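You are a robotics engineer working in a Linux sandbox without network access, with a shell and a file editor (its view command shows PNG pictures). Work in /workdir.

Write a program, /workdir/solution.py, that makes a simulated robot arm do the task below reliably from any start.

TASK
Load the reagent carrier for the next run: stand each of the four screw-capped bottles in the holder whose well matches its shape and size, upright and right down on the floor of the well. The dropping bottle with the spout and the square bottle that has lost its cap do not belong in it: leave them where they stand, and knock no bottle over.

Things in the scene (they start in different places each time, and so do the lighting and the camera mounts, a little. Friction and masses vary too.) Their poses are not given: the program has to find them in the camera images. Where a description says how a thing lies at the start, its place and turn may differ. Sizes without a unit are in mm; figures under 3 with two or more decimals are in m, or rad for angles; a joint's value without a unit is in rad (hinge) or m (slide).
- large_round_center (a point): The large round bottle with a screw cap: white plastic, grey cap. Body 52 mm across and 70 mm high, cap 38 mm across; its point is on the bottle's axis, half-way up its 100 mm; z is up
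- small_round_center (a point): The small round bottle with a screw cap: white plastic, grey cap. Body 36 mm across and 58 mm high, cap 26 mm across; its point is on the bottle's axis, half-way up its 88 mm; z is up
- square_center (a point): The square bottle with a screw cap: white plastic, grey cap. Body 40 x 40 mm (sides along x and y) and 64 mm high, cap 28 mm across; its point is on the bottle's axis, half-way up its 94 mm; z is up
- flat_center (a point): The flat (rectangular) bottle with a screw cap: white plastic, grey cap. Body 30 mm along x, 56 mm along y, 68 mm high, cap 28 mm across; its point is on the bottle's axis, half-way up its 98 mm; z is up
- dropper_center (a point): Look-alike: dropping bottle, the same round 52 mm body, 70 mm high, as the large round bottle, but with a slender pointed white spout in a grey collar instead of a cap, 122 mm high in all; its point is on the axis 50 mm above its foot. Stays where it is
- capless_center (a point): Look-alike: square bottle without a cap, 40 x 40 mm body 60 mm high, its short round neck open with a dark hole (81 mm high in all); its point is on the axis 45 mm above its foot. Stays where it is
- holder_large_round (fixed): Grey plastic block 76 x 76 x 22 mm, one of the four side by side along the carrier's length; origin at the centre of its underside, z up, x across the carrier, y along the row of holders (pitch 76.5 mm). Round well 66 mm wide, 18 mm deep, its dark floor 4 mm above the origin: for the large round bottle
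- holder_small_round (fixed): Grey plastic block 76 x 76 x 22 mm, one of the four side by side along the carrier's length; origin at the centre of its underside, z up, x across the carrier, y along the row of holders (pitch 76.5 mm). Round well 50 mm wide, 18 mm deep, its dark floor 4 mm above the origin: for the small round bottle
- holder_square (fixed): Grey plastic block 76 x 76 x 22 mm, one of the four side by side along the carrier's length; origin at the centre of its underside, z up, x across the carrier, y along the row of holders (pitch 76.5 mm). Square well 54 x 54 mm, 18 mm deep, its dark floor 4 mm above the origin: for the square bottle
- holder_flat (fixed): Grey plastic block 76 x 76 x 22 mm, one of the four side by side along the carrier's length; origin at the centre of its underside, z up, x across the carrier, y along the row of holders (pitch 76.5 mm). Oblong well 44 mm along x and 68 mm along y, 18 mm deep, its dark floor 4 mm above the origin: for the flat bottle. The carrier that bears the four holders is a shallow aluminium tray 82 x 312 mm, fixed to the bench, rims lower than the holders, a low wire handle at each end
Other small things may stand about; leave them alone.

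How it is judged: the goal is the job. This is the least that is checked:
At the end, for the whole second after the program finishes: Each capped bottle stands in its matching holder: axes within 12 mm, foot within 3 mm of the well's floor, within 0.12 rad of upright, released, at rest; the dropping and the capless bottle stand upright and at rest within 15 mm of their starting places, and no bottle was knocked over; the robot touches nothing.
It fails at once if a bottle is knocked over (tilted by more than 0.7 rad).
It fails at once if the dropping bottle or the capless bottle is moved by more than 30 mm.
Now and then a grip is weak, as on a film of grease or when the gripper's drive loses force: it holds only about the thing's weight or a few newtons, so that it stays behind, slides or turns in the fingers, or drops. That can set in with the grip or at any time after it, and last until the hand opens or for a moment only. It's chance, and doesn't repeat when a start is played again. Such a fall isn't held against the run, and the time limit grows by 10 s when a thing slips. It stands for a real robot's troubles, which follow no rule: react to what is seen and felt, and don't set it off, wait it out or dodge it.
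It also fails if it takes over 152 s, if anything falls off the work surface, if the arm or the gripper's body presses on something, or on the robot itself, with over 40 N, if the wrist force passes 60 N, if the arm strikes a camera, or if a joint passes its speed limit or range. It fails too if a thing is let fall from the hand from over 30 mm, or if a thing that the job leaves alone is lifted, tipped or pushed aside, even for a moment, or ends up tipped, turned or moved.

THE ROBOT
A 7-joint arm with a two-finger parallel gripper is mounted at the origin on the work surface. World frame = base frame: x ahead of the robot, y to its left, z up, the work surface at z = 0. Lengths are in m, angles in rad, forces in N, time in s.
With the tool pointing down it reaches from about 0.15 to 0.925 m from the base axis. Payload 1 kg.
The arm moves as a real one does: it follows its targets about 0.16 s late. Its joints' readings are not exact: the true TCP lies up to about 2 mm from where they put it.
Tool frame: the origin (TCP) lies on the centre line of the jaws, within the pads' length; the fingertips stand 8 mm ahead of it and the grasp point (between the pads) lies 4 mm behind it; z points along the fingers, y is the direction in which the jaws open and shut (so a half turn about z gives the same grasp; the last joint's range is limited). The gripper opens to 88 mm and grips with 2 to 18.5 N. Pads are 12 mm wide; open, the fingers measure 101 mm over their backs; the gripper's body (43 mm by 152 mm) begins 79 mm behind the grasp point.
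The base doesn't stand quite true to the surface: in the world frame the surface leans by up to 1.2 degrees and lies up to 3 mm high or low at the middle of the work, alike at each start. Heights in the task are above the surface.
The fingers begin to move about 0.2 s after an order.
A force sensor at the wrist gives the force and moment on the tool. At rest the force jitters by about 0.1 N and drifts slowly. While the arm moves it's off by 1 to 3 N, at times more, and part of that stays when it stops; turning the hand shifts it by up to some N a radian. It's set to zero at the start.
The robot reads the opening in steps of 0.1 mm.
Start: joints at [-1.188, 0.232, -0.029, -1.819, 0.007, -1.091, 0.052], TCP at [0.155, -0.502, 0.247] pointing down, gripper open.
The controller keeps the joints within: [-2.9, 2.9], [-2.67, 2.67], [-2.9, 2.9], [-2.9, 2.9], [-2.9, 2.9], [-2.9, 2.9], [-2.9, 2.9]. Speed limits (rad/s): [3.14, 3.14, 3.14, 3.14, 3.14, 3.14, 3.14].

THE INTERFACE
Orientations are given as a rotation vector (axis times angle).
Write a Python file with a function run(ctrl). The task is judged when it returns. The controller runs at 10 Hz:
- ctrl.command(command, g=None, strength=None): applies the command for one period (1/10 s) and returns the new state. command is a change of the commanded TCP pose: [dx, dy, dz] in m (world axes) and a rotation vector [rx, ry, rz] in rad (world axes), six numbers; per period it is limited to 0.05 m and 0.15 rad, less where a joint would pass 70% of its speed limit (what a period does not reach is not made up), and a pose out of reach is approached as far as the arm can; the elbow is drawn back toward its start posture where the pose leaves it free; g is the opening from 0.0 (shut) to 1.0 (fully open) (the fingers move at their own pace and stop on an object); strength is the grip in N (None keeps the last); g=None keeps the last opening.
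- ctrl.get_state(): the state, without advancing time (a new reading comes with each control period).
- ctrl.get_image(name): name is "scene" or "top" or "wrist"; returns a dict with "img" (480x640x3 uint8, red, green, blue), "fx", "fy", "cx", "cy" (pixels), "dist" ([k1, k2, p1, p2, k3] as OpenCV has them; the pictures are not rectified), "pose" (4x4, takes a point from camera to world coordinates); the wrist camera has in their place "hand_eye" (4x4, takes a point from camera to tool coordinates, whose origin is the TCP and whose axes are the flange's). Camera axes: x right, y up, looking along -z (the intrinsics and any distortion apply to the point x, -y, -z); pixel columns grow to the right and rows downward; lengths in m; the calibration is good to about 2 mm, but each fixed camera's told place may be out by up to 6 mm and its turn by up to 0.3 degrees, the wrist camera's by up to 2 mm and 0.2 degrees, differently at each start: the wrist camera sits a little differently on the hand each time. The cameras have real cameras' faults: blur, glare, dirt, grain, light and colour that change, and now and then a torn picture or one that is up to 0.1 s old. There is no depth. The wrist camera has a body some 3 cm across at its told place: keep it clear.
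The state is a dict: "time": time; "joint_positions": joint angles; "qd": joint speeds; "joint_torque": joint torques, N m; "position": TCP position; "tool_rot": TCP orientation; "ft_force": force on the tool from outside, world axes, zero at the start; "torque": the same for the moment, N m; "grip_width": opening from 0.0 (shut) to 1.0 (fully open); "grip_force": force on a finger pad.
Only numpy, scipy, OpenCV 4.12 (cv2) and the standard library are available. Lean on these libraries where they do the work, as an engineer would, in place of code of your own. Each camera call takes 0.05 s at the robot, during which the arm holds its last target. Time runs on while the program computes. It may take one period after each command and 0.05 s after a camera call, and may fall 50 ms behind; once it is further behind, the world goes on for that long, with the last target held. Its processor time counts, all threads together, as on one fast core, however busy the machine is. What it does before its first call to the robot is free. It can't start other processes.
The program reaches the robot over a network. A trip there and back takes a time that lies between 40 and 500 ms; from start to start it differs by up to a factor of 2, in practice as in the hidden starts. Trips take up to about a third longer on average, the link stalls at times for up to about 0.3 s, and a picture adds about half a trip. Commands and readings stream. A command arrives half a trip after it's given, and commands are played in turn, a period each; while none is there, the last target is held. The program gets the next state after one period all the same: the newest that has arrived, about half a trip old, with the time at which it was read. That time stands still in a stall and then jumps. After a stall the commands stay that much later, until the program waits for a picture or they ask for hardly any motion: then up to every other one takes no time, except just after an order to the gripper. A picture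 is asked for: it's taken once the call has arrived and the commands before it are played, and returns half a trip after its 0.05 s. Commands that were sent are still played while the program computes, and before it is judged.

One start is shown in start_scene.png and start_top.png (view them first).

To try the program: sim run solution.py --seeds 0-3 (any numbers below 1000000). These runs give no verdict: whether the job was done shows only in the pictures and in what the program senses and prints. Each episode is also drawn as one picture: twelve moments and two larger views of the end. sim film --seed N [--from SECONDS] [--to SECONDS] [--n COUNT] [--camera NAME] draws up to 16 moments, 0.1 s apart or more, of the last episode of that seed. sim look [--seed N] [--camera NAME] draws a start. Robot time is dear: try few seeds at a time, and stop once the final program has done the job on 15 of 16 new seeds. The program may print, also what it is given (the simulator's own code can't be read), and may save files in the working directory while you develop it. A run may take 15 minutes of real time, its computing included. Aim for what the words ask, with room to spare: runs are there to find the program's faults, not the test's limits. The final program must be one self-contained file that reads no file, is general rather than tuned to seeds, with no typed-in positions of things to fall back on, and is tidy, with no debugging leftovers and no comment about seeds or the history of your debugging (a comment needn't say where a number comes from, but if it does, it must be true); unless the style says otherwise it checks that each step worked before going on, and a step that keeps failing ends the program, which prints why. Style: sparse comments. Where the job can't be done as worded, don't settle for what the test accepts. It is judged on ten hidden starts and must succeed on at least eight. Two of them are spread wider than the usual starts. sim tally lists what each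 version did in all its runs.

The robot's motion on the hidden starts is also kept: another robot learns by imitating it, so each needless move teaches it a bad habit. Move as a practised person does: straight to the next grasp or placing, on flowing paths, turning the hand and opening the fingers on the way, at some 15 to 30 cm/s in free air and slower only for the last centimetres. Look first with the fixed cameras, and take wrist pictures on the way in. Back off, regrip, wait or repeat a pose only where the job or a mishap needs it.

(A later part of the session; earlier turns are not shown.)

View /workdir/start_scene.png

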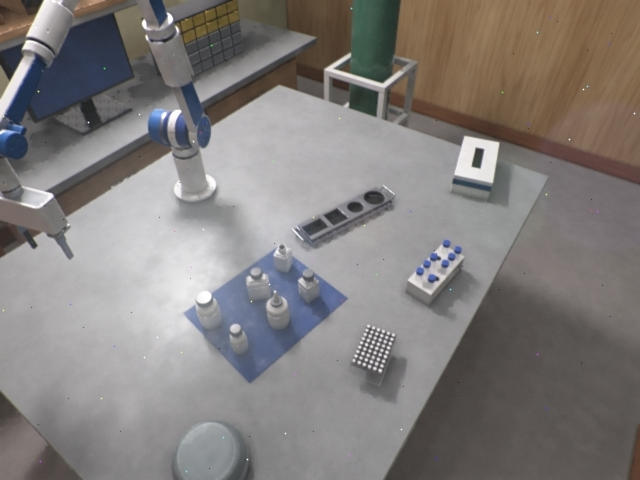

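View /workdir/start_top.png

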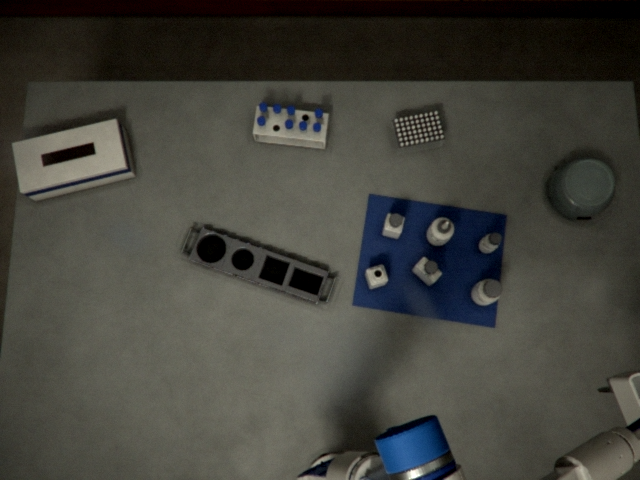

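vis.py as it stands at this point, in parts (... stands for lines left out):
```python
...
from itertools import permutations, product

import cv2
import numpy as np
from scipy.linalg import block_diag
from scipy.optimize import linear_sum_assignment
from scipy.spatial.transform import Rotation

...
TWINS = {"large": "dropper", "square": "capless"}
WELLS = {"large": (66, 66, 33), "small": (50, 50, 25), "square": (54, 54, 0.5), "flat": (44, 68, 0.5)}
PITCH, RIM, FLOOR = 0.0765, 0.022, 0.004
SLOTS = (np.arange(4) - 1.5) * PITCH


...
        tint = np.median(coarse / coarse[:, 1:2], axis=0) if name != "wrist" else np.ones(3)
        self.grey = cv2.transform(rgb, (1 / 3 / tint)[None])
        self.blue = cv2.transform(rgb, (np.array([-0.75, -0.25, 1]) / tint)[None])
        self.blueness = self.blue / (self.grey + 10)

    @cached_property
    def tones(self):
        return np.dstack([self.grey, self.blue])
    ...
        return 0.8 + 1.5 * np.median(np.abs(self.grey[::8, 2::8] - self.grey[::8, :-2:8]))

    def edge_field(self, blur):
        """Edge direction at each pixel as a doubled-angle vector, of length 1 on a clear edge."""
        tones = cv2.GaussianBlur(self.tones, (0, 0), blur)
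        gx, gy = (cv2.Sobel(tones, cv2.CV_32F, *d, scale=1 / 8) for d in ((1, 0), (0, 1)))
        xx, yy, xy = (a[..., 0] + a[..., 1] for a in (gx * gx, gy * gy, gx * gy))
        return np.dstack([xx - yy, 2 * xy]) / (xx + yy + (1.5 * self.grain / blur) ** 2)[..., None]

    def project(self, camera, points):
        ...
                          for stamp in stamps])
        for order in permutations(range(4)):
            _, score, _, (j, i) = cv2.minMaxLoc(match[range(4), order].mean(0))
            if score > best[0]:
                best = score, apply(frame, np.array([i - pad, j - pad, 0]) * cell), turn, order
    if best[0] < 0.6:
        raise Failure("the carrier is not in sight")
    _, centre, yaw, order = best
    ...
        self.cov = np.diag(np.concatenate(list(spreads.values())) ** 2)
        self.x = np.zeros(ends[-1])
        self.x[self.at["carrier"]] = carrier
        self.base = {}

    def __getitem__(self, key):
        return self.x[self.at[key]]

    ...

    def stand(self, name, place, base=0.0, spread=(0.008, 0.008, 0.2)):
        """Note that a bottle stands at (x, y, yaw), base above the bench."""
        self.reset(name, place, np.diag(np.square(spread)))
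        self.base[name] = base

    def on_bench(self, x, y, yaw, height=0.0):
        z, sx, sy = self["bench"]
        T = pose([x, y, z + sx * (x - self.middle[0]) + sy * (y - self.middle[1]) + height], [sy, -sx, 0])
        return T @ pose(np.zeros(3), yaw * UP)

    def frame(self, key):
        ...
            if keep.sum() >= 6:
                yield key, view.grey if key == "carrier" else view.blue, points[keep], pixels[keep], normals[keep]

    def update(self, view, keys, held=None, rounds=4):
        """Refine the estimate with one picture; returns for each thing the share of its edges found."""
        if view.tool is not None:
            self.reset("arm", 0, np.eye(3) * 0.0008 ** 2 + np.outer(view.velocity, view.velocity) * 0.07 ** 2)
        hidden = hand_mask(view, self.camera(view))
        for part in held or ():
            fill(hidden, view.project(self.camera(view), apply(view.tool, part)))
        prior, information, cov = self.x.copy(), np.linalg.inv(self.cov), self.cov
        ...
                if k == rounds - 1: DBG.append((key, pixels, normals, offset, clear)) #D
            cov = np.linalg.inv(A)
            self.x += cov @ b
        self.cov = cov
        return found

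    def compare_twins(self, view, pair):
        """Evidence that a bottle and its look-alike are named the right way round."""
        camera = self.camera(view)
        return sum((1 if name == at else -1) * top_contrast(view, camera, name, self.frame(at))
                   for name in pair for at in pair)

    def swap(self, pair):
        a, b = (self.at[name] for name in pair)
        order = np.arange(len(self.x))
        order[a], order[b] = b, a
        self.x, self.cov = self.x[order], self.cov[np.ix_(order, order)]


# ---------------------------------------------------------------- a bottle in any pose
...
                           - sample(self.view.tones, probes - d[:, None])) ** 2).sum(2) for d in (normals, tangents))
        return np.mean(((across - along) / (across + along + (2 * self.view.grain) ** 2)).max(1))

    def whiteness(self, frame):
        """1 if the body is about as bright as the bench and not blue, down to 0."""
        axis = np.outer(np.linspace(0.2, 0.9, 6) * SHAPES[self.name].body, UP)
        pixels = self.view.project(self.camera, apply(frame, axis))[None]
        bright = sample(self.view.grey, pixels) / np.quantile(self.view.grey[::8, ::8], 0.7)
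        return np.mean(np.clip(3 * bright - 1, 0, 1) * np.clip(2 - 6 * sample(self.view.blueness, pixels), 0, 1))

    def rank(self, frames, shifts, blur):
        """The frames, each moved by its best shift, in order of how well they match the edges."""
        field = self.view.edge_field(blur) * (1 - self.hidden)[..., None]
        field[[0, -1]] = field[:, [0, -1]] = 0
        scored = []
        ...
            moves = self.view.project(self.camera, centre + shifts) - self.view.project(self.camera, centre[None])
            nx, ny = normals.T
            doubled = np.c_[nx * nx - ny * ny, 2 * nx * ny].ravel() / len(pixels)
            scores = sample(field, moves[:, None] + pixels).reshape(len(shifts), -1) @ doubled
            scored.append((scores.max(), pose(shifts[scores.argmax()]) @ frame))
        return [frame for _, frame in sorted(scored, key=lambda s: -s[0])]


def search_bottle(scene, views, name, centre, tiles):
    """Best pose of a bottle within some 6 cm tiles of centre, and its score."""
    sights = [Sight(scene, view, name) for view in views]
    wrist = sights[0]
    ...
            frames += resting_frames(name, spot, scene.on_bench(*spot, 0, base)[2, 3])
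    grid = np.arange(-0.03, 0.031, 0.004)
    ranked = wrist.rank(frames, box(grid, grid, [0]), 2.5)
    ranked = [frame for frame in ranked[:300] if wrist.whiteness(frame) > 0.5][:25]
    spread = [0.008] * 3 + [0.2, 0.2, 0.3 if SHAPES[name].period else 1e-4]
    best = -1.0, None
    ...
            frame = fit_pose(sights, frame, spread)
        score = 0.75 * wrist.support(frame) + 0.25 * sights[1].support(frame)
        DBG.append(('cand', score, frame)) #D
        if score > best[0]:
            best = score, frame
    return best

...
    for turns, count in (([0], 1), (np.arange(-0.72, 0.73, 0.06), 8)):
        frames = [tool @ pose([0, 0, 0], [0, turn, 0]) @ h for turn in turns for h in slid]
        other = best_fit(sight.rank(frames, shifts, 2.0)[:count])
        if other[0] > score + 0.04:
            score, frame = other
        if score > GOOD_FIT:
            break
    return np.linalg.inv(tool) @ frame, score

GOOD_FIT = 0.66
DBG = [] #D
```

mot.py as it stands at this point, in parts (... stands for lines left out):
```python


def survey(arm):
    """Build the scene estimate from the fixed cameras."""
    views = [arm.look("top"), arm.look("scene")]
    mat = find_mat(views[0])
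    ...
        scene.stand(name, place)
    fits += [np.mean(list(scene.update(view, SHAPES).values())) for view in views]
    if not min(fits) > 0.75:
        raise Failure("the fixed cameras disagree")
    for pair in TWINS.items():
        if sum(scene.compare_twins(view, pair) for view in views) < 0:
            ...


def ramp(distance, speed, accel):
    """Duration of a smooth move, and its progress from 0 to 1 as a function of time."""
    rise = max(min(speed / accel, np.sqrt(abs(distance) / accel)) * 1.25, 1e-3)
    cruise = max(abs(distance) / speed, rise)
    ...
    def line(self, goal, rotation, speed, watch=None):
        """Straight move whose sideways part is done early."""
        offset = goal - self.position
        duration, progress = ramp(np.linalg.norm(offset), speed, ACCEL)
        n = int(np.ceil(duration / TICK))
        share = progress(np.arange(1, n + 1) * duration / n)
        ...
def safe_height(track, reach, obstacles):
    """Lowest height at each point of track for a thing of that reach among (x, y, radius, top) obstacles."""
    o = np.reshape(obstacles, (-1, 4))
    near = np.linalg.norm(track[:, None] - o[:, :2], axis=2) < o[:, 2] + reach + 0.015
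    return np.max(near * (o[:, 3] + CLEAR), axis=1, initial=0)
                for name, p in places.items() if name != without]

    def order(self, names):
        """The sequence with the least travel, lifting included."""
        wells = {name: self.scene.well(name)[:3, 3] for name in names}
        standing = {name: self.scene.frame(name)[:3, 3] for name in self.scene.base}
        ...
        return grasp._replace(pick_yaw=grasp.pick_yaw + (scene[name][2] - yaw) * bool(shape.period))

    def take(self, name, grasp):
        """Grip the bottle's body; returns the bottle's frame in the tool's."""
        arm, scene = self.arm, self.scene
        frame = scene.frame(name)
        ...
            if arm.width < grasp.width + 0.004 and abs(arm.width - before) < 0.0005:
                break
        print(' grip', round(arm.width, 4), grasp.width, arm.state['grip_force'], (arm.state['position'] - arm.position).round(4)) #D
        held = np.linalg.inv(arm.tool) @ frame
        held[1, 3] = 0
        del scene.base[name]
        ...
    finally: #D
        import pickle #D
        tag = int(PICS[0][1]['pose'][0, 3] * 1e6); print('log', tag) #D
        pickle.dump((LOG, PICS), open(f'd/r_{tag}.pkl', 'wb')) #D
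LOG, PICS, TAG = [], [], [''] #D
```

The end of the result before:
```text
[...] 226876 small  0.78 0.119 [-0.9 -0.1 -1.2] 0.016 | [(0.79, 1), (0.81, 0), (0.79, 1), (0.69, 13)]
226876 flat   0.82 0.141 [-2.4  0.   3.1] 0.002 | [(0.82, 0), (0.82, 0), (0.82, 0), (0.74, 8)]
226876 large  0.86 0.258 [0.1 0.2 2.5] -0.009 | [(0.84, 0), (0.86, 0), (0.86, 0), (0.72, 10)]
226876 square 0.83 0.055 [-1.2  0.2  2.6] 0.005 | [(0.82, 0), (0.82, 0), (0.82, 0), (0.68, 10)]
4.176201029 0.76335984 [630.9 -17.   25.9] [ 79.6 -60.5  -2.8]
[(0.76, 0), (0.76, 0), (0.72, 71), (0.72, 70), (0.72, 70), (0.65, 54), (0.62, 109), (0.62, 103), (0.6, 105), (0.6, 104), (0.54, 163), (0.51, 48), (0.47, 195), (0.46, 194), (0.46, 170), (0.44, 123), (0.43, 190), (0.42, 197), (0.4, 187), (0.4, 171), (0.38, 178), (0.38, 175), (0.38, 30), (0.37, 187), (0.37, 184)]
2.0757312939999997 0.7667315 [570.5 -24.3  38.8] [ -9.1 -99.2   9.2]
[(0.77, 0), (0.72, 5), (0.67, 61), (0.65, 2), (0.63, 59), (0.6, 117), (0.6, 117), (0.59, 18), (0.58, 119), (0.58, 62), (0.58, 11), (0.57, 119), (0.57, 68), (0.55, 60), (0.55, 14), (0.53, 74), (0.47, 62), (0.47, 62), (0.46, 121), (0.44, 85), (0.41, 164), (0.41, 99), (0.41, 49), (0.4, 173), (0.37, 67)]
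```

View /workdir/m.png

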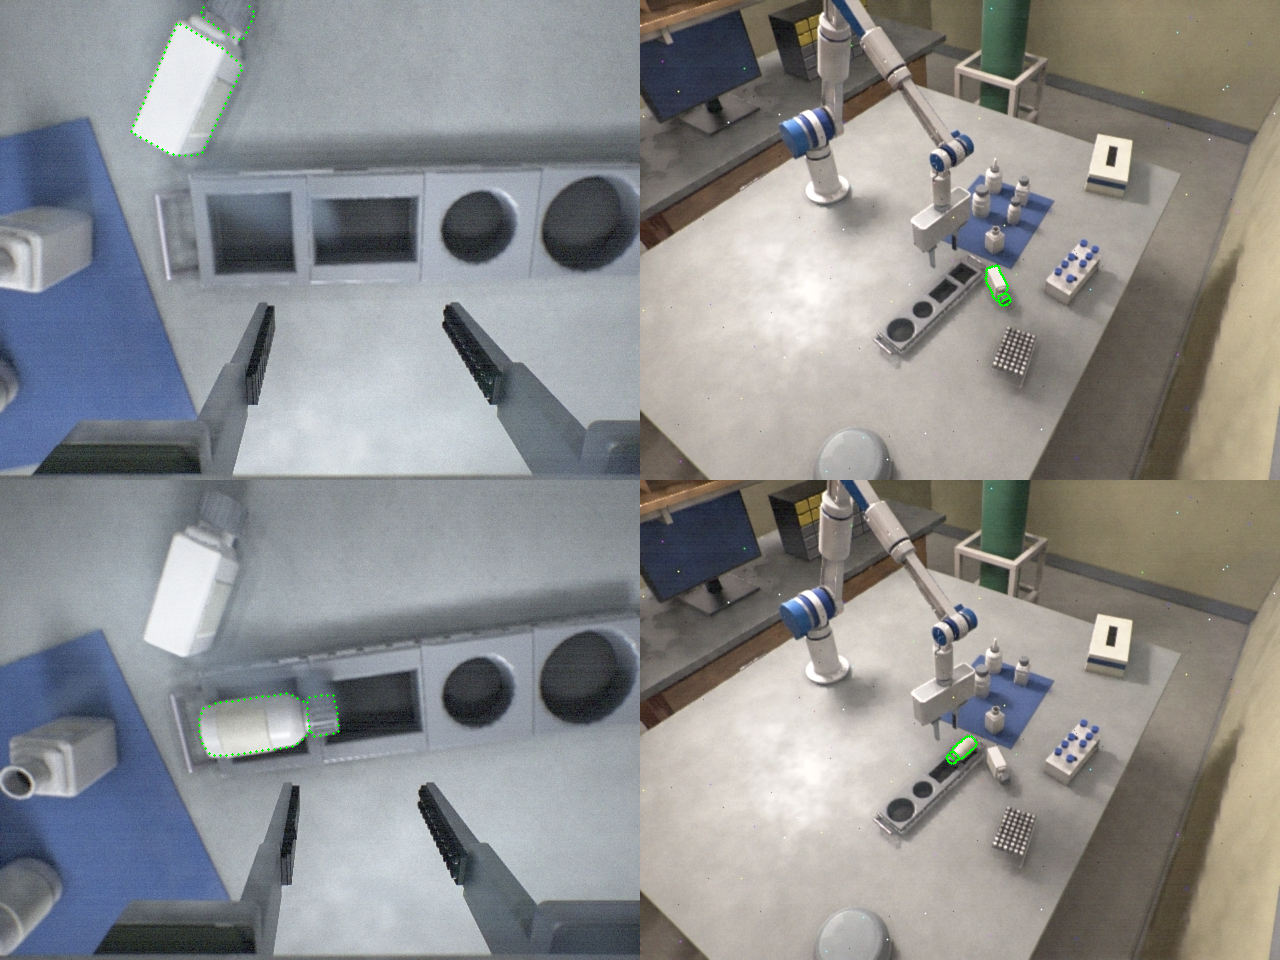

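```bash
cd /workdir; python3 - <<'E'
s=open('vis.py').read()
def rep(a,b):
    global s
    assert a in s,a
    s=s.replace(a,b)
rep('''        """Edge direction at each pixel as a doubled-angle vector, of length 1 on a clear edge."""
        tones = cv2.GaussianBlur(self.tones, (0, 0), blur)
        gx, gy = (cv2.Sobel(tones, cv2.CV_32F, *d, scale=1 / 8)''','''        """Edge direction at every second pixel as a doubled-angle vector, of length 1 on a clear edge."""
        tones = cv2.GaussianBlur(cv2.pyrDown(self.tones), (0, 0), blur / 3)
        gx, gy = (cv2.Sobel(tones, cv2.CV_32F, *d, scale=1 / 16)''')
rep("return np.dstack([xx - yy, 2 * xy]) / (xx + yy + (1.5 * self.grain / blur) ** 2)[..., None]","return np.dstack([xx - yy, 2 * xy]) / (xx + yy + np.float32(1.5 * self.grain / blur) ** 2)[..., None]")
rep("(1 - self.hidden)[..., None]","(1 - self.hidden[::2, ::2, None])")
rep("sample(field, moves[:, None] + pixels)","sample(field, (moves[:, None] + pixels) / 2)")
rep("other[0] > score + 0.04","other[0] > score + 0.06")
rep("\nGOOD_FIT = 0.66\n","\n")
rep("SLOTS = (np","GOOD_FIT = 0.62\nSLOTS = (np")
rep('''        self.reset(name, place, np.diag(np.square(spread)))
        self.base[name] = base
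''','''        self.reset(name, place, np.diag(np.square(spread) * [1, 1, 1 if SHAPES[name].period else 1e-6]))
        self.base[name] = base

    def loosen(self, key, shift, turn):
        """Add doubt about a thing's place, so that the next picture outweighs the earlier ones."""
        i = self.at[key]
        self.cov[i, i] += np.square([shift, shift, turn if key == "carrier" or SHAPES[key].period else 0])
''')
rep('''    def compare_twins(self, view, pair):
        """Evidence that a bottle and its look-alike are named the right way round."""
        camera = self.camera(view)
        return sum((1 if name == at else -1) * top_contrast(view, camera, name, self.frame(at))
                   for name in pair for at in pair)

    def swap(self, pair):
        a, b = (self.at[name] for name in pair)
        order = np.arange(len(self.x))
        order[a], order[b] = b, a
        self.x, self.cov = self.x[order], self.cov[np.ix_(order, order)]
''','''    def check_twin(self, views, name):
        """Weigh whether a bottle and its look-alike are named the right way round; swap them if not."""
        pair = name, TWINS[name]
        self.certainty[name] += sum(
            (1 if shape == at else -1) * top_contrast(view, self.camera(view), shape, self.frame(at))
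            for view in views for shape in pair for at in pair)
        if self.certainty[name] >= 0:
            return True
        self.certainty[name] *= -1
        a, b = (self.at[key] for key in pair)
        order = np.arange(len(self.x))
        order[a], order[b] = b, a
        self.x, self.cov = self.x[order], self.cov[np.ix_(order, order)]
        return False
''')
rep("        self.base = {}\n","        self.base = {}\n        self.certainty = dict.fromkeys(TWINS, 0.0)\n")
rep("def update(self, view, keys, held=None, rounds=4):","def update(self, view, keys, held=(), rounds=4):")
rep("for part in held or ():","for part in held:")
rep("np.eye(3) * 0.0008 ** 2","np.eye(3) * 0.001 ** 2")
rep('''        self.cov = cov
        return found
''','''        misfits = {key: share for key, share in found.items() if share < 0.5}
        if misfits:
            self.x = prior
            return {**self.update(view, [key for key in found if key not in misfits], held, rounds), **misfits}
        self.cov = cov
        return found
''')
rep('''    def whiteness(self, frame):
        """1 if the body is about as bright as the bench and not blue, down to 0."""
        axis = np.outer(np.linspace(0.2, 0.9, 6) * SHAPES[self.name].body, UP)
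        pixels = self.view.project(self.camera, apply(frame, axis))[None]
        bright = sample(self.view.grey, pixels) / np.quantile(self.view.grey[::8, ::8], 0.7)
        return np.mean(np.clip(3 * bright - 1, 0, 1) * np.clip(2 - 6 * sample(self.view.blueness, pixels), 0, 1))
''','''    def plausible(self, frame):
        """Whether the body is in view, light and not blue, and if lying, lighter than the cap."""
        shape = SHAPES[self.name]
        heights = np.r_[np.linspace(0.2, 0.9, 6) * shape.body, shape.height - np.array([0.006, 0.011])]
        pixels = self.view.project(self.camera, apply(frame, np.outer(heights, UP)))
        grey, blueness = (sample(image, pixels[None])[0] for image in (self.view.grey, self.view.blueness))
        body = np.median(grey[:6])
        return (free(self.hidden, pixels).sum() >= 4 and body > 0.45 * self.view.brightness
                and np.median(blueness[:6]) < 0.25 and (frame[2, 2] > 0.6 or grey[6:].mean() < 0.97 * body))
''')
rep("        self.blueness = self.blue / (self.grey + 10)\n","        self.blueness = self.blue / (self.grey + 10)\n        self.brightness = np.median(coarse)\n")
rep("ranked = [frame for frame in ranked[:300] if wrist.whiteness(frame) > 0.5][:25]","ranked = [frame for frame in ranked[:300] if wrist.plausible(frame)][:8 + 6 * tiles]")
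rep("if score > best[0]:\n            best = score, frame\n    return best","if score > best[0] and wrist.plausible(frame):\n            best = score, frame\n    return best")
rep('''"""Best pose of a bottle within some 6 cm tiles of centre, and its score."""''','''"""Score and pose of the best match for a bottle on a square of 6 cm tiles about centre."""''')
rep('''def wrap(''','''def spin(angle):
    return pose(np.zeros(3), angle * UP)


def tilt(frame):
    return np.arccos(np.clip(frame[2, 2], -1, 1))


def wrap(''')
rep("return T @ pose(np.zeros(3), yaw * UP)","return T @ spin(yaw)")
s=s.replace("np.linalg.inv(","inv(").replace("import numpy as np\n","import numpy as np\nfrom numpy.linalg import inv, norm\n").replace("np.linalg.norm(","norm(").replace("from scipy.linalg import block_diag\n","")
s=s.rstrip()+"\n"
open('vis.py','w').write(s)
E
cat > mot.py <<'E'


def survey(arm):
    """Build the scene estimate from the fixed cameras."""
    views = [arm.look("top"), arm.look("scene")]
    mat = find_mat(views[0])
    scene = Scene(*find_carrier(views[0], mat), mat)
    fits = [scene.update(view, ["carrier"]).get("carrier", 0) for view in views]
    for name, place in find_bottles(views, [scene.camera(view) for view in views], mat).items():
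        scene.stand(name, place)
    fits += [np.mean([0.8, *scene.update(view, SHAPES).values()]) for view in views]
    if min(fits) < 0.7:
        raise Failure("the fixed cameras disagree")
    for name in TWINS:
        scene.check_twin(views, name)
    for name in SHAPES:
        scene.loosen(name, 0.001, 0.06)
    scene.loosen("carrier", 0.001, 0.008)
    print('survey', np.round(fits, 2), scene.certainty) #D
    return scene


# ---------------------------------------------------------------- arm

TICK = 0.1
STROKE = 0.088
GRIP = 18.0
SPEED, CLIMB, ACCEL = 0.26, 0.21, 0.9
TURN_SPEED, TURN_ACCEL = 1.1, 3.5


def ramp(distance, speed, accel):
    """Duration of a smooth move, and its progress from 0 to 1 as a function of time."""
    rise = max(min(speed / accel, np.sqrt(abs(distance) / accel)) * 1.25, 1e-3)
    cruise = max(abs(distance) / speed, rise)

    def covered(t):
        u = np.clip(t / rise, 0, 1)
        return rise * (u / 2 - np.sin(np.pi * u) / (2 * np.pi)) + np.maximum(t - rise, 0)

    return rise + cruise, lambda t: (covered(t) - covered(t - cruise)) / cruise


def turn_between(start, goal):
    return Rotation.from_matrix(goal[:3, :3] @ start[:3, :3].T).as_rotvec()


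def blend(start, goal, shares):
    """Poses at the given shares of the way from start to goal."""
    poses = np.tile(np.eye(4), (len(shares), 1, 1))
    poses[:, :3, :3] = Rotation.from_rotvec(np.outer(shares, turn_between(start, goal))).as_matrix() @ start[:3, :3]
    poses[:, :3, 3] = start[:3, 3] + np.outer(shares, (goal - start)[:3, 3])
    return poses


def raised(frame, height):
    return pose(height * UP) @ frame


class Arm:
    """Streams poses to the controller; target is the commanded pose, tool the measured one."""

    def __init__(self, ctrl):
        self.ctrl = ctrl
        self.state = ctrl.get_state()
        self.target = self.tool
        self.velocity = np.zeros(3)
        self.opening = STROKE

    @property
    def tool(self):
        return pose(self.state["position"], self.state["tool_rot"])

    @property
    def width(self):
        return self.state["grip_width"] * STROKE

    @property
    def push(self):
        return self.state["ft_force"][2]

    def read(self, state):
        dt = state["time"] - self.state["time"]
        if dt > 0.01:
            self.velocity = (np.array(state["position"]) - self.state["position"]) / dt
        self.state = state
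        LOG.append(dict(state, cmd=self.target[:3, 3].copy(), tag=TAG[0])) #D

    def step(self, target=None):
        target = self.target if target is None else target
        change = np.r_[(target - self.target)[:3, 3], turn_between(self.target, target)]
        self.target = target
        self.read(self.ctrl.command(change, g=min(self.opening / STROKE, 1.0), strength=GRIP))

    def wait(self, condition, seconds):
        for _ in range(round(seconds / TICK)):
            self.step()
            if condition():
                return True
        return False

    def follow(self, poses, watch=None):
        """Run through poses; False if watch() called for a stop."""
        for target in poses:
            self.step(target)
            if watch and watch():
                return False
        return True

    def line(self, goal, speed, watch=None):
        """Vertical move; any turn or sideways correction is done in its first part."""
        duration = max(ramp(norm((goal - self.target)[:3, 3]), speed, ACCEL),
                       ramp(2 * norm(turn_between(self.target, goal)), TURN_SPEED, TURN_ACCEL), key=lambda r: r[0])
        duration, progress = duration
        n = int(np.ceil(duration / TICK))
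        shares = progress(np.arange(1, n + 1) * duration / n)
        poses = blend(self.target, goal, np.minimum(shares * 2.5, 1))
        poses[:, 2, 3] = self.target[2, 3] + shares * (goal - self.target)[2, 3]
        return self.follow(poses, watch)

    def astray(self, shift, turn):
        return norm((self.tool - self.target)[:2, 3]) > shift or norm(turn_between(self.tool, self.target)) > turn

    def settle(self):
        """Come to rest, and make up any motion the controller cut short."""
        goal = self.target
        for _ in range(3):
            self.wait(lambda: np.abs(self.state["qd"]).max() < 0.03, 1.5)
            if not self.astray(0.003, 0.02) and abs((self.tool - goal)[2, 3]) < 0.004:
                return
            self.target = self.tool
            self.line(goal, 0.08)
        raise Failure("the arm does not reach the pose it needs")

    def look(self, name):
        shot = self.ctrl.get_image(name)
        self.read(self.ctrl.get_state())
        if name == "wrist" and self.astray(0.007, 0.06):
            self.settle()
            shot = self.ctrl.get_image(name)
            self.read(self.ctrl.get_state())
        PICS.append((name, shot, self.state, self.velocity, TAG[0])) #D
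        return View(name, shot, self.tool if name == "wrist" else None, self.velocity, self.width)


# ---------------------------------------------------------------- planning

HAND_CLEAR, LOAD_CLEAR = 0.015, 0.025
CRUISE = 0.105  # above small things on the bench, which are not tracked
ENTRY, RELEASE = 0.024, 0.016  # spare opening of the jaws
HAND_DOWN = pose(np.zeros(3), [np.pi, 0, 0])


def radius(name):
    shape = SHAPES[name]
    return np.hypot(*shape.size) / 2 - 0.0015 if shape.period else shape.size[0] / 2


def hand_points(opening):
    """Points on the fingers, the gripper's body, the camera and the wrist, in the tool's frame."""
    sides = np.array([-1, 1])
    return np.vstack([box((-0.006, 0.006), sides * (opening / 2 + 0.007), (0.008, -0.015, -0.04)),
                      box((-0.012, 0.012), sides * (opening / 2 + 0.014), (-0.05, -0.075)),
                      box((-0.022, 0.022), np.linspace(-0.076, 0.076, 9), (-0.083, -0.12)),
                      box((0.055, 0.088), (-0.03, 0.003), (-0.122, -0.155)),
                      box((-0.04, 0.04), (-0.04, 0.04), (-0.18,))])


def spread_over(poses, points):
    return points @ poses[:, :3, :3].transpose(0, 2, 1) + poses[:, None, :3, 3]


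def gaps(points, obstacles):
    """Sideways and upward gaps from points to upright (x, y, radius, top) cylinders."""
    o = np.reshape(obstacles, (-1, 4))
    return norm(points[..., None, :2] - o[:, :2], axis=-1) - o[:, 2], points[..., None, 2] - o[:, 3]


def arc(start, goal, lowest):
    """Poses of a flowing path up, across and down that keeps the TCP above lowest(poses)."""
    distance, turn = norm((goal - start)[:2, 3]), norm(turn_between(start, goal))
    across, progress = max(ramp(distance, SPEED, ACCEL), ramp(turn, TURN_SPEED, TURN_ACCEL), key=lambda r: r[0])
    t = np.linspace(0, across, 50)
    shares = progress(t)
    floor = lowest(blend(start, goal, shares))
    floor[np.minimum(shares, 1 - shares) * (distance + 0.04 * turn) < 0.002] = -np.inf
    z0, z1 = start[2, 3], goal[2, 3]
    top = max(floor.max() + 0.004, z0, z1 + min(0.025, 0.15 * distance))
    rising, up = ramp(top - z0, CLIMB, ACCEL)
    sinking, down = ramp(top - z1, np.clip(1.5 * (top - z1) / across, 0.1, CLIMB) if top == z0 else CLIMB, ACCEL)

    def height(time, total):
        return top - (top - z0) * (1 - up(time)) - (top - z1) * (1 - down(total - time))

    delays = np.arange(0, 5, 0.05)
    lead = next(d for d in delays if np.all(height(t + d, 99) >= floor) and d + across >= rising)
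    total = next(end for end in lead + across + 0.15 + delays
                 if np.all(height(t + lead, end) >= floor - 1e-6) and end >= sinking)
    n = int(np.ceil(total / TICK))
    time = np.arange(1, n + 1) * total / n
    poses = blend(start, goal, progress(time - lead))
    poses[:, 2, 3] = height(time, total)
    return poses


def heading(tools):
    """Yaw of the hand as given by its jaw axis, taken within half a turn of its bearing, and that twist."""
    bearing = np.arctan2(tools[..., 1, 3], tools[..., 0, 3])
    twist = wrap(np.arctan2(tools[..., 0, 1], -tools[..., 1, 1]) - bearing)
    return bearing + twist, twist


# hold: the tool in the bottle's frame; pick, put: turns of that frame that leave the bottle looking the same.
Grasp = namedtuple("Grasp", "cost hold width pick put")


def choose_grasp(name, frame, target, hand, room):
    """The grasp from frame to target with little turning and leaning, and room for the hand at both."""
    shape = SHAPES[name]
    spins = np.array([spin(a) for a in np.arange(0, 2 * np.pi - 1e-6, shape.period or np.pi / 12)])
    upright = tilt(frame) < 0.15
    leans = [0] if upright else np.radians(np.arange(-60, 61, 15))
    height = max(0.046, shape.body - 0.016) if upright else 0.044

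    def rate(tools, opening):
        yaw, twist = heading(tools)
        lean = np.arccos(np.clip(-tools[:, 2, 2], -1, 1))
        space = room(tools, opening)
        cost = (0.2 * np.abs(twist) + 150 * np.maximum(0.018 - space, 0) + 2 * lean ** 2
                + 8 * np.abs(tools[:, 2, 1]))
        return yaw, np.where((np.abs(twist) < 2.3) & (lean < 1.15) & (space > 0), cost, np.inf)

    options = []
    for quarter, lean in product(range(len(set(shape.size))), leans):
        width = shape.size[1 - quarter]
        hold = pose(height * UP, quarter * np.pi / 2 * UP) @ pose(np.zeros(3), [0, lean, 0]) @ HAND_DOWN
        picks, pick_cost = rate(frame @ spins @ hold, width + ENTRY)
        puts, put_cost = rate(target @ spins @ hold, width + RELEASE)
        swing = np.abs(picks[:, None] - puts)
        cost = (pick_cost + 0.5 * np.abs(picks - heading(hand)[0]))[:, None] + put_cost + 0.6 * swing
        cost[swing > 2.6] = np.inf
        i, j = np.unravel_index(cost.argmin(), cost.shape)
        options.append(Grasp(cost[i, j], hold, width, spins[i], spins[j]))
    return min(options, key=lambda grasp: grasp.cost)


# ---------------------------------------------------------------- the job

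class Mishap(Exception):
    """The bottle is out of the hand and has to be looked for, first near the given frame."""

    def __init__(self, reason, near):
        super().__init__(reason)
        self.near = near


class Job:
    def __init__(self, arm, scene):
        self.arm, self.scene = arm, scene
        self.on_mat = set(SHAPES)
        self.held = None  # the bottle's frame in the tool's
        self.width = 0.0  # the opening with which it is held

    def run(self):
        for name in self.order():
            self.load(name)
        self.arm.line(raised(self.arm.target, 0.09), CLIMB)

    def load(self, name):
        home, near = self.scene.frame(name), None
        for _ in range(6):
            try:
                if near is None:
                    frame, grasp = self.approach(name)
                    target = self.scene.well(name)
                else:
                    frame = self.locate(name, near)
                    if self.seated(name, frame):
                        break
                    grasp, target = self.approach_again(name, frame, home)
                self.take(name, frame, grasp)
                near = self.deliver(name, frame, grasp, target)
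                if self.seated(name, near):
                    break
            except Mishap as mishap:
                print(f"{name} bottle: {mishap}")
                near = mishap.near
                self.lift_from_scene(name)
        else:
            raise Failure(f"the {name} bottle could not be seated in six tries")
        self.scene.stand(name, (*self.scene.well(name)[:2, 3], self.scene["carrier"][2]), FLOOR)

    def lift_from_scene(self, name):
        self.scene.base.pop(name, None)
        self.on_mat.discard(name)

    def seated(self, name, frame):
        local = inv(self.scene.well(name)) @ frame
        return norm(local[:2, 3]) < 0.011 and abs(local[2, 3]) < 0.009 and tilt(local) < 0.1

    def aimed(self, frame):
        """A frame as the arm's own readings would put it, going by the last wrist picture."""
        return pose(-self.scene["arm"] * [1, 1, 0]) @ frame

    def obstacles(self, without=None, places=None):
        places = places or {name: self.scene.frame(name)[:3, 3] for name in self.scene.base}
        return [(p[0], p[1], radius(name), p[2] + SHAPES[name].height)
                for name, p in places.items() if name != without]

    def order(self):
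        """The sequence with the least travel, lifting included."""
        wells = {name: self.scene.well(name)[:3, 3] for name in WELLS}
        standing = {name: self.scene.frame(name)[:3, 3] for name in SHAPES}

        def effort(sequence):
            places, here, total = dict(standing), self.arm.target[:3, 3], 0.0
            for name in sequence:
                aside, above = gaps(np.linspace(places[name], wells[name], 20), self.obstacles(name, places))
                total += norm((places[name] - here)[:2]) + norm(places[name] - wells[name])
                total += 2 * np.max((LOAD_CLEAR - above) * (aside < radius(name) + 0.015), initial=CRUISE)
                here = places[name] = wells[name]
            return total

        return min(permutations(WELLS), key=effort)

    def plan(self, name, frame, target):
        obstacles, to_carrier = self.obstacles(name), inv(self.scene.frame("carrier"))

        def room(tools, opening):
            points = spread_over(tools, hand_points(opening))
            aside, above = gaps(points, obstacles)
            bottles = np.hypot(aside.clip(0), above.clip(0)) + np.maximum(aside, above).clip(max=0)
            local = apply(to_carrier, points)
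            carrier = (np.abs(local) - [0.041, 0.18, RIM]).max(2)
            return np.minimum(bottles.min(2), 2 * np.minimum(carrier, local[..., 2]) + 0.004).min(1)

        return choose_grasp(name, frame, target, self.arm.target, room)

    def travel(self, goal, opening, load=None, extra=(), lift=0.0, watch=None):
        """Go to goal over all that stands about, rising by lift before anything else."""
        start, obstacles = self.arm.target, self.obstacles() + list(extra)
        body = hand_points(max(opening, self.arm.width))
        if load:
            body = np.vstack([body, apply(self.held, np.vstack(SHAPES[load].parts)[::2])])
        bench = max(self.scene.on_bench(*T[:2, 3], 0)[2, 3] for T in (start, goal))

        def lowest(poses):
            points = spread_over(poses, body)
            aside, above = gaps(points, obstacles)
            rise = np.where(aside < 0.015, (LOAD_CLEAR if load else HAND_CLEAR) - above, -np.inf).max((1, 2))
            gone, left = (norm((poses - T)[:, :2, 3], axis=1) for T in (start, goal))
            unseen = bench + np.interp(np.minimum(gone, left), [0.005, 0.05], [RIM + 0.012, CRUISE])
            floor = poses[:, 2, 3] + np.maximum(rise, unseen - points[..., 2].min(1))
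            return np.maximum(floor, np.where((gone < 0.02) & (lift > 0), start[2, 3] + lift, -np.inf))

        def on_the_way():
            if not load and norm((self.arm.target - start)[:2, 3]) > 0.2 * norm((goal - start)[:2, 3]):
                self.arm.opening = opening
            return watch is not None and watch()

        return self.arm.follow(arc(start, goal, lowest), on_the_way)

    def approach(self, name):
        """Come to just above a bottle on the mat and measure its place."""
        arm, scene = self.arm, self.scene
        for _ in range(3):
            TAG[0] = name + ' go' #D
            frame = scene.frame(name)
            grasp = self.plan(name, frame, scene.well(name))
            if not np.isfinite(grasp.cost):
                raise Failure(f"there is no room to grip the {name} bottle")
            rise = SHAPES[name].height + HAND_CLEAR + 0.008 - grasp.hold[2, 3]
            self.travel(frame @ raised(grasp.pick @ grasp.hold, rise), grasp.width + ENTRY)
            for doubt in (0.001, 0.004):
                view = arm.look("wrist")
                scene.loosen(name, doubt, 50 * doubt)
                found = scene.update(view, ["carrier", *sorted(self.on_mat)], rounds=3)
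                print(name, 'hover', {k: round(v, 2) for k, v in found.items()}, ((scene.frame(name) - frame)[:2, 3] * 1e3).round(1), (scene['arm'] * 1e3).round(1), 'cost', round(grasp.cost, 1)) #D
                if found.get(name, 0) >= 0.5:
                    break
            else:
                raise Mishap("not seen where it stood", frame)
            if name not in TWINS or scene.check_twin([view], name):
                return self.aimed(scene.frame(name)), grasp
        raise Failure(f"the {name} bottle cannot be told from its look-alike")

    def take(self, name, frame, grasp):
        arm = self.arm
        TAG[0] = name + ' take' #D
        rest = arm.push
        if not arm.line(frame @ grasp.pick @ grasp.hold, 0.15, lambda: arm.push > rest + 8):
            arm.line(raised(arm.tool, 0.05), CLIMB)
            raise Mishap("the fingers met something on the way down", frame)
        arm.opening = 0.0
        arm.wait(lambda: arm.width < grasp.width + 0.002, 1.5)
        print(' grip', round(arm.width, 4), grasp.width, round(arm.state['grip_force'], 1)) #D
        if arm.state["grip_force"] < GRIP / 2 or arm.width > grasp.width:
            arm.step()
        if abs(arm.width - grasp.width) > 0.004 or arm.state["grip_force"] < GRIP / 2:
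            self.release(grasp)
            raise Mishap("the grip is not firm", frame)
        self.held, self.width = inv(grasp.hold), min(arm.width, grasp.width)
        self.lift_from_scene(name)

    def slipping(self):
        return not -0.0015 < self.arm.width - self.width < 0.004

    def release(self, grasp):
        self.arm.opening = grasp.width + RELEASE
        if not self.arm.wait(lambda: self.arm.width > grasp.width + 0.003, 2.0):
            raise Failure("the gripper does not open")

    def deliver(self, name, frame, grasp, target):
        """Carry the bottle to target and set it down; returns its frame as seen after release."""
        arm, scene = self.arm, self.scene
        offset = inv(scene.frame("carrier")) @ target @ grasp.put
        TAG[0] = name + ' carry' #D
        self.carry(name, frame, grasp, target @ grasp.put)
        for last_try in (False, True):
            view = arm.look("wrist")
            self.check_hold(name, view, grasp, frame)
            scene.loosen("carrier", 0.0007, 0.003)
            found = scene.update(view, ["carrier"], [apply(self.held, p * [1.25, 1.25, 1]) for p in SHAPES[name].parts], 3)
            print(' well', found, ((scene.frame("carrier") @ offset - target)[:3, 3] * 1e3).round(1), (scene['arm'] * 1e3).round(1)) #D
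            target = scene.frame("carrier") @ offset
            goal = self.aimed(target) @ inv(self.held)
            if raised(goal, 0.03)[2, 3] > arm.target[2, 3]:
                arm.line(raised(goal, 0.03), 0.1)
            TAG[0] = name + ' lower' #D
            if self.lower(goal) < 0.009 or self.slipping() or last_try:
                break
            print(f"{name} bottle: stopped short of the floor")
            arm.line(raised(arm.target, 0.025), 0.1)
        TAG[0] = name + ' open' #D
        self.release(grasp)
        sight = Sight(scene, arm.look("wrist"), name, mask_others=False)
        seen = fit_pose([sight], target, [0.002] * 3 + [0.02, 0.02, 0.05 if SHAPES[name].period else 1e-4])
        print(' seen', round(sight.support(seen), 2), ((inv(target) @ seen)[:3, 3] * 1e3).round(1), round(tilt(inv(target) @ seen), 3)) #D
        if sight.support(seen) < 0.5:
            raise Mishap("not seen standing after release", target)
        return seen

    def carry(self, name, frame, grasp, target):
        arm, pick = self.arm, self.arm.target

        def weak_at_start():
            return arm.state["grip_force"] < GRIP / 2 and norm((arm.target - pick)[:2, 3]) < 0.012

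        for attempt in range(4):
            hover = raised(target @ inv(self.held), RIM - FLOOR + LOAD_CLEAR)
            if self.travel(hover, 0.0, name, lift=0.0 if attempt else 0.06,
                           watch=lambda: self.slipping() or weak_at_start()):
                return
            if not self.slipping():
                rest = arm.push
                arm.line(pick, 0.1, lambda: self.slipping() or arm.push > rest + 5)
                self.release(grasp)
                raise Mishap("the grip went weak; set back down", frame)
            self.check_hold(name, None, grasp, frame)
        raise Failure(f"the {name} bottle keeps sliding in the fingers")

    def check_hold(self, name, view, grasp, frame):
        """Make sure the bottle is still held, and follow any slide or turn in the fingers."""
        arm = self.arm
        if self.slipping():
            arm.wait(lambda: arm.width < 0.015, 0.6)
            if arm.width < 0.015:
                raise Mishap("slipped out of the hand", frame)
            view, self.width = arm.look("wrist"), arm.width
        held, score = held_pose(self.scene, view, name, self.held)
        change = inv(self.held) @ held
        print(' held', round(score, 2), (change[:3, 3] * 1e3).round(1), round(tilt(change), 3)) #D
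        if score > 0.55 and (norm(change[:3, 3] / [0.0045, 0.0045, 0.007]) > 1 or tilt(change) > 0.07):
            print(f"{name} bottle: moved in the fingers")
            self.held = held

    def lower(self, goal):
        """Lower the bottle until it touches; returns how far above goal that was."""
        arm, pushes = self.arm, [self.arm.push]

        def touching(force):
            pushes.append(arm.push)
            return arm.push > np.median(pushes) + force or self.slipping()

        if arm.line(raised(goal, 0.004), 0.08, lambda: touching(4)):
            arm.follow([raised(goal, z) for z in np.arange(0.0028, -0.01, -0.0012)], lambda: touching(2.5))
        height = (arm.tool - goal)[2, 3]
        print(' contact', round(height * 1e3, 1), round(arm.push, 1), round(np.median(pushes), 1)) #D
        if arm.push > np.median(pushes) + 2.5:
            arm.step(raised(arm.target, max((arm.tool - arm.target)[2, 3] - 0.0015, 0)))
        return height

    def locate(self, name, near):
        """Find a bottle that is not in the hand, standing or lying."""
        arm, scene = self.arm, self.scene
        TAG[0] = name + ' locate' #D
        arm.opening = max(arm.opening, min(SHAPES[name].size) + ENTRY)
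        arm.wait(lambda: arm.width > arm.opening - 0.003, 1.0)

        def search(centre, tiles):
            arm.settle()
            views = [arm.look("wrist"), arm.look("scene")]
            scene.update(views[0], ["carrier", *sorted(self.on_mat)])
            score, frame = search_bottle(scene, views, name, centre, tiles)
            print(' search', tiles, round(score, 2), None if frame is None else ((frame[:3, 3] * 1e3).round(), frame[:3, 2].round(2))) #D
            return self.aimed(frame) if score > GOOD_FIT else None

        if norm((arm.target - near)[:2, 3]) < 0.12:
            frame = search(apply(near, 0.045 * UP), 0)
            if frame is not None and tilt(frame) < 0.12:
                return frame
        arm.line(raised(arm.target, max(0.17 - arm.target[2, 3], 0)), CLIMB)
        spot, last, height = arm.target[:3, 3], None, 0.17
        for _ in range(6):
            self.travel(scene.on_bench(*spot[:2], heading(arm.target)[0], height) @ HAND_DOWN, arm.opening)
            frame = search(spot, 1 if last is not None else 2 if height < 0.2 else 4)
            if frame is not None and last is not None and norm((frame - last)[:3, 2:] * [0.04, 1]) < 0.008:
                return frame
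            if frame is not None:
                spot = apply(frame, 0.045 * UP)
            last, height = frame, 0.17 if frame is not None else 0.28
        raise Failure(f"the {name} bottle is lost")

    def approach_again(self, name, frame, home):
        """Come above a bottle found anew. If it cannot go straight into its well, it is first stood at home."""
        arm, scene = self.arm, self.scene
        TAG[0] = name + ' again' #D
        if tilt(frame) < 0.12:
            frame[:3, :3] = scene.on_bench(0, 0, np.arctan2(frame[1, 0], frame[0, 0]))[:3, :3]
        targets = [(scene.well(name), 0)] + [(home @ spin(a), 3) for a in np.radians([0, 30, 60])]
        plans = [(self.plan(name, frame, target), target, detour) for target, detour in targets]
        grasp, target, _ = min(plans, key=lambda plan: plan[0].cost + plan[2])
        print(' plans', [round(p[0].cost, 1) for p in plans], grasp.hold[:3, 2].round(2), grasp.width) #D
        if not np.isfinite(grasp.cost):
            raise Failure(f"the {name} bottle lies where the hand cannot take it")
        goal = frame @ grasp.pick @ grasp.hold
        if norm((goal - arm.target)[:2, 3]) > 0.006 or norm(turn_between(arm.target, goal)) > 0.3:
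            points = apply(frame, np.vstack(SHAPES[name].parts))
            centre, top = points.mean(0), points[:, 2].max()
            bottle = (*centre[:2], norm((points - centre)[:, :2], axis=1).max(), top)
            self.travel(raised(goal, top + HAND_CLEAR + 0.01 - goal[2, 3]), grasp.width + ENTRY, extra=[bottle])
            arm.settle()
        arm.opening = grasp.width + ENTRY
        if arm.width < grasp.width + 0.012:
            arm.wait(lambda: arm.width > grasp.width + 0.012, 1.0)
        return grasp, target


def run(ctrl):
    arm = Arm(ctrl)
    try:
        for last_try in (False, False, True):
            try:
                scene = survey(arm)
                break
            except Failure:
                if last_try:
                    raise
        Job(arm, scene).run()
        print("All four bottles are seated.")
    except Failure as failure:
        print("Stopped:", failure)
    finally: #D
        import pickle #D
        tag = int(PICS[0][1]['pose'][0, 3] * 1e6); print('log', tag) #D
        pickle.dump((LOG, PICS), open(f'd/r_{tag}.pkl', 'wb')) #D
LOG, PICS, TAG = [], [], [''] #D
E
cat > inject.py <<'E'

_run=run
class Inj:
    """test harness: provokes mishaps"""
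    def __init__(s,c,plan): s.c=c;s.plan=list(plan);s.n=0;s.tag='';s.act=None;s.done=set()
    def get_state(s): return s.c.get_state()
    def get_image(s,n): return s.c.get_image(n)
    def command(s,cmd,g=None,strength=None):
        if TAG[0]!=s.tag:
            s.tag=TAG[0];s.n=0
            if s.tag.endswith('carry'):
                b=s.tag.split()[0]
                s.act=None
                if b not in s.done and s.plan: s.act=s.plan.pop(0); s.done.add(b); print('INJECT',b,s.act)
        s.n+=1
        if s.act and s.tag.endswith('carry'):
            kind,t0,d=s.act
            if t0<=s.n<t0+d:
                if kind=='weak': strength=2
                else:
                    if s.n==t0: s.w=s.c.get_state()['grip_width']
                    g=s.w+{'drop':.14,'slide':.012}[kind]
        return s.c.command(cmd,g=g,strength=strength)
def run(ctrl): _run(Inj(ctrl,PLAN))
E
cat > go.sh <<'E'
#!/bin/bash
cd /workdir; cat vis.py mot.py > dev.py
if [ -n "$2" ]; then cat inject.py >> dev.py; echo "PLAN=$2" >> dev.py; fi
sim run dev.py --seeds $1 | sed 's/np.float..//g' | cut -c1-200
E
chmod +x go.sh; ./go.sh 7,8
```

```text
seed 7: ran (32.98 s, 0.88 s of it while the program computed)
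  peaks (forces smoothed over 0.04 s; joint_speed as a share of its limit): {'wrist_N': 12.82, 'joint_speed': 0.19}
  printed:
    survey [1.   0.99 0.91 0.97] {'large': (0.46039867), 'square': (1.338515)}
    large hover {'dropper': (0.86), 'flat': (0.94), 'large': (1.0)} [-0.1 -1.7] [ 0.   0.  -0.8] cost 0.7
     grip 0.0513 0.052 18.0
     held 0.8 [-1.7  0.1 -0.1] 0.002
     well {'carrier': (0.9423076923076923)} [-1.5  1.4 -0.1] [ 0.5 -0.4  1.4]
     contact 1.8 8.2 -1.3
     seen 0.83 [-1.   0.5  1.8] 0.008
    flat hover {'capless': (0.97), 'dropper': (0.96), 'flat': (0.85), 'square': (0.71), 'small': (0.83)} [0.4 0.2] [ 0.2 -0.1  2.9] cost 2.2
     grip 0.0298 0.03 18.0
     held 0.75 [-0.3 -2.4 -3.1] 0.015
     well {'carrier': (0.9230769230769231)} [-0.2 -0.1 -0.2] [ 0.2 -0.1  1.8]
     contact 3.4 2.9 -1.7
     seen 0.72 [-0.7  1.8  3. ] 0.013
    small hover {'capless': (0.74), 'small': (0.83), 'square': (0.58)} [-0.4  0. ] [ 1.1 -0.3  3.8] cost 0.8
     grip 0.0354 0.036 18.0
     held 0.79 [-0.8  0.3  0.8] 0.006
     well {'carrier': (0.9259259259259259)} [ 0.1  0.3 -0.2] [-0.1 -1.   5.3]
     contact 1.5 7.2 -0.4
     seen 0.55 [-1.6  0.7  1.3] 0.023
    square hover {'capless': (0.88), 'dropper': (0.83), 'square': (0.78)} [-1.1  1.6] [-0.7  0.7  0.5] cost 1.1
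     grip 0.0398 0.04 18.0
     held 0.77 [-2.5  0.3  2.6] 0.031
     well {'carrier': (0.7758620689655172)} [-0.4 -0.7 -0.3] [0.5 1.1 7.8]
     contact -0.2 5.3 -0.8
     seen 0.53 [-0.1  0.8  1.1] 0.008
    All four bottles are seated.
    log 199648
seed 8: ran (42.69 s, 1.12 s of it while the program computed)
  peaks (forces smoothed over 0.04 s; joint_speed as a share of its limit): {'wrist_N': 11.2, 'joint_speed': 0.42}
  printed:
    survey [1.   0.99 0.97 0.97] {'large': (0.18246758), 'square': (1.1025171)}
    flat hover {'carrier': (0.96), 'capless': (0.95), 'flat': (1.0), 'square': (0.98)} [-2.3  1.9] [-0.3 -0.6  4.5] cost 1.8
     grip 0.0557 0.056 18.0
     held 0.74 [-1.6  0.1  0.1] 0.004
     well {'carrier': (0.8461538461538461)} [-2.  -0.1 -0.3] [1.  0.3 4.6]
     contact 1.8 8.0 -0.8
     seen 0.52 [ 0.7 -1.1  2.4] 0.015
    small hover {'dropper': (0.95), 'large': (1.0), 'small': (0.98)} [ 0.4 -1.4] [ 0.1  0.2 -2.8] cost 0.3
     grip 0.0355 0.036 18.0
    small bottle: the grip went weak; set back down
     search 0 0.82 (array([574., 309.,   3.]), array([-0.01,  0.01,  1.  ]))
     plans [(0.3), (0.2), (0.2), (0.2)] [ 0. -0. -1.] 0.036
     grip 0.0353 0.036 18.0
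    small bottle: the grip went weak; set back down
     search 0 0.82 (array([573., 309.,   3.]), array([-0.01,  0.  ,  1.  ]))
     plans [(0.3), (0.2), (0.2), (0.2)] [ 0. -0. -1.] 0.036
     grip 0.0353 0.036 18.0
     held 0.81 [-0.2  0.  -0.7] 0.002
     well {'carrier': (0.9204545454545454)} [-0.   0.7 -0.1] [-0.  -0.6  2.9]
     contact 2.5 5.4 -0.9
     seen 0.8 [ 0.8 -0.9  3.1] 0.012
    square hover {'capless': (0.86), 'dropper': (1.0), 'large': (0.97), 'square': (0.95)} [ 0.1 -1.4] [1.7 0.  3.6] cost 1.5
     grip 0.0398 0.04 18.0
     held 0.81 [-0.9 -0.1 -2.1] 0.007
     well {'carrier': (0.9210526315789473)} [-0.1  0.5 -0.2] [ 0.3 -0.5  5.5]
     contact 3.6 5.0 -1.0
     seen 0.64 [-1.9 -0.2  1.4] 0.014
    large hover {'dropper': (0.81), 'large': (1.0)} [-0.9 -0.9] [ 1.2 -0.7  3.7] cost 1.0
     grip 0.0515 0.052 18.0
     held 0.86 [-0.6 -0.  -2.1] 0.009
     well {'carrier': (1.0)} [ 0.8  0.5 -0. ] [-0.2 -0.6  3.2]
     contact 4.3 1.0 -1.9
     seen 0.58 [-0.5  1.1  1.6] 0.013
    All four bottles are seated.
    log 234569
seed 7 drawn, picture: /workdir/pics/film_29_7.png
seed 8 drawn, picture: /workdir/pics/film_29_8.png
2 run
```

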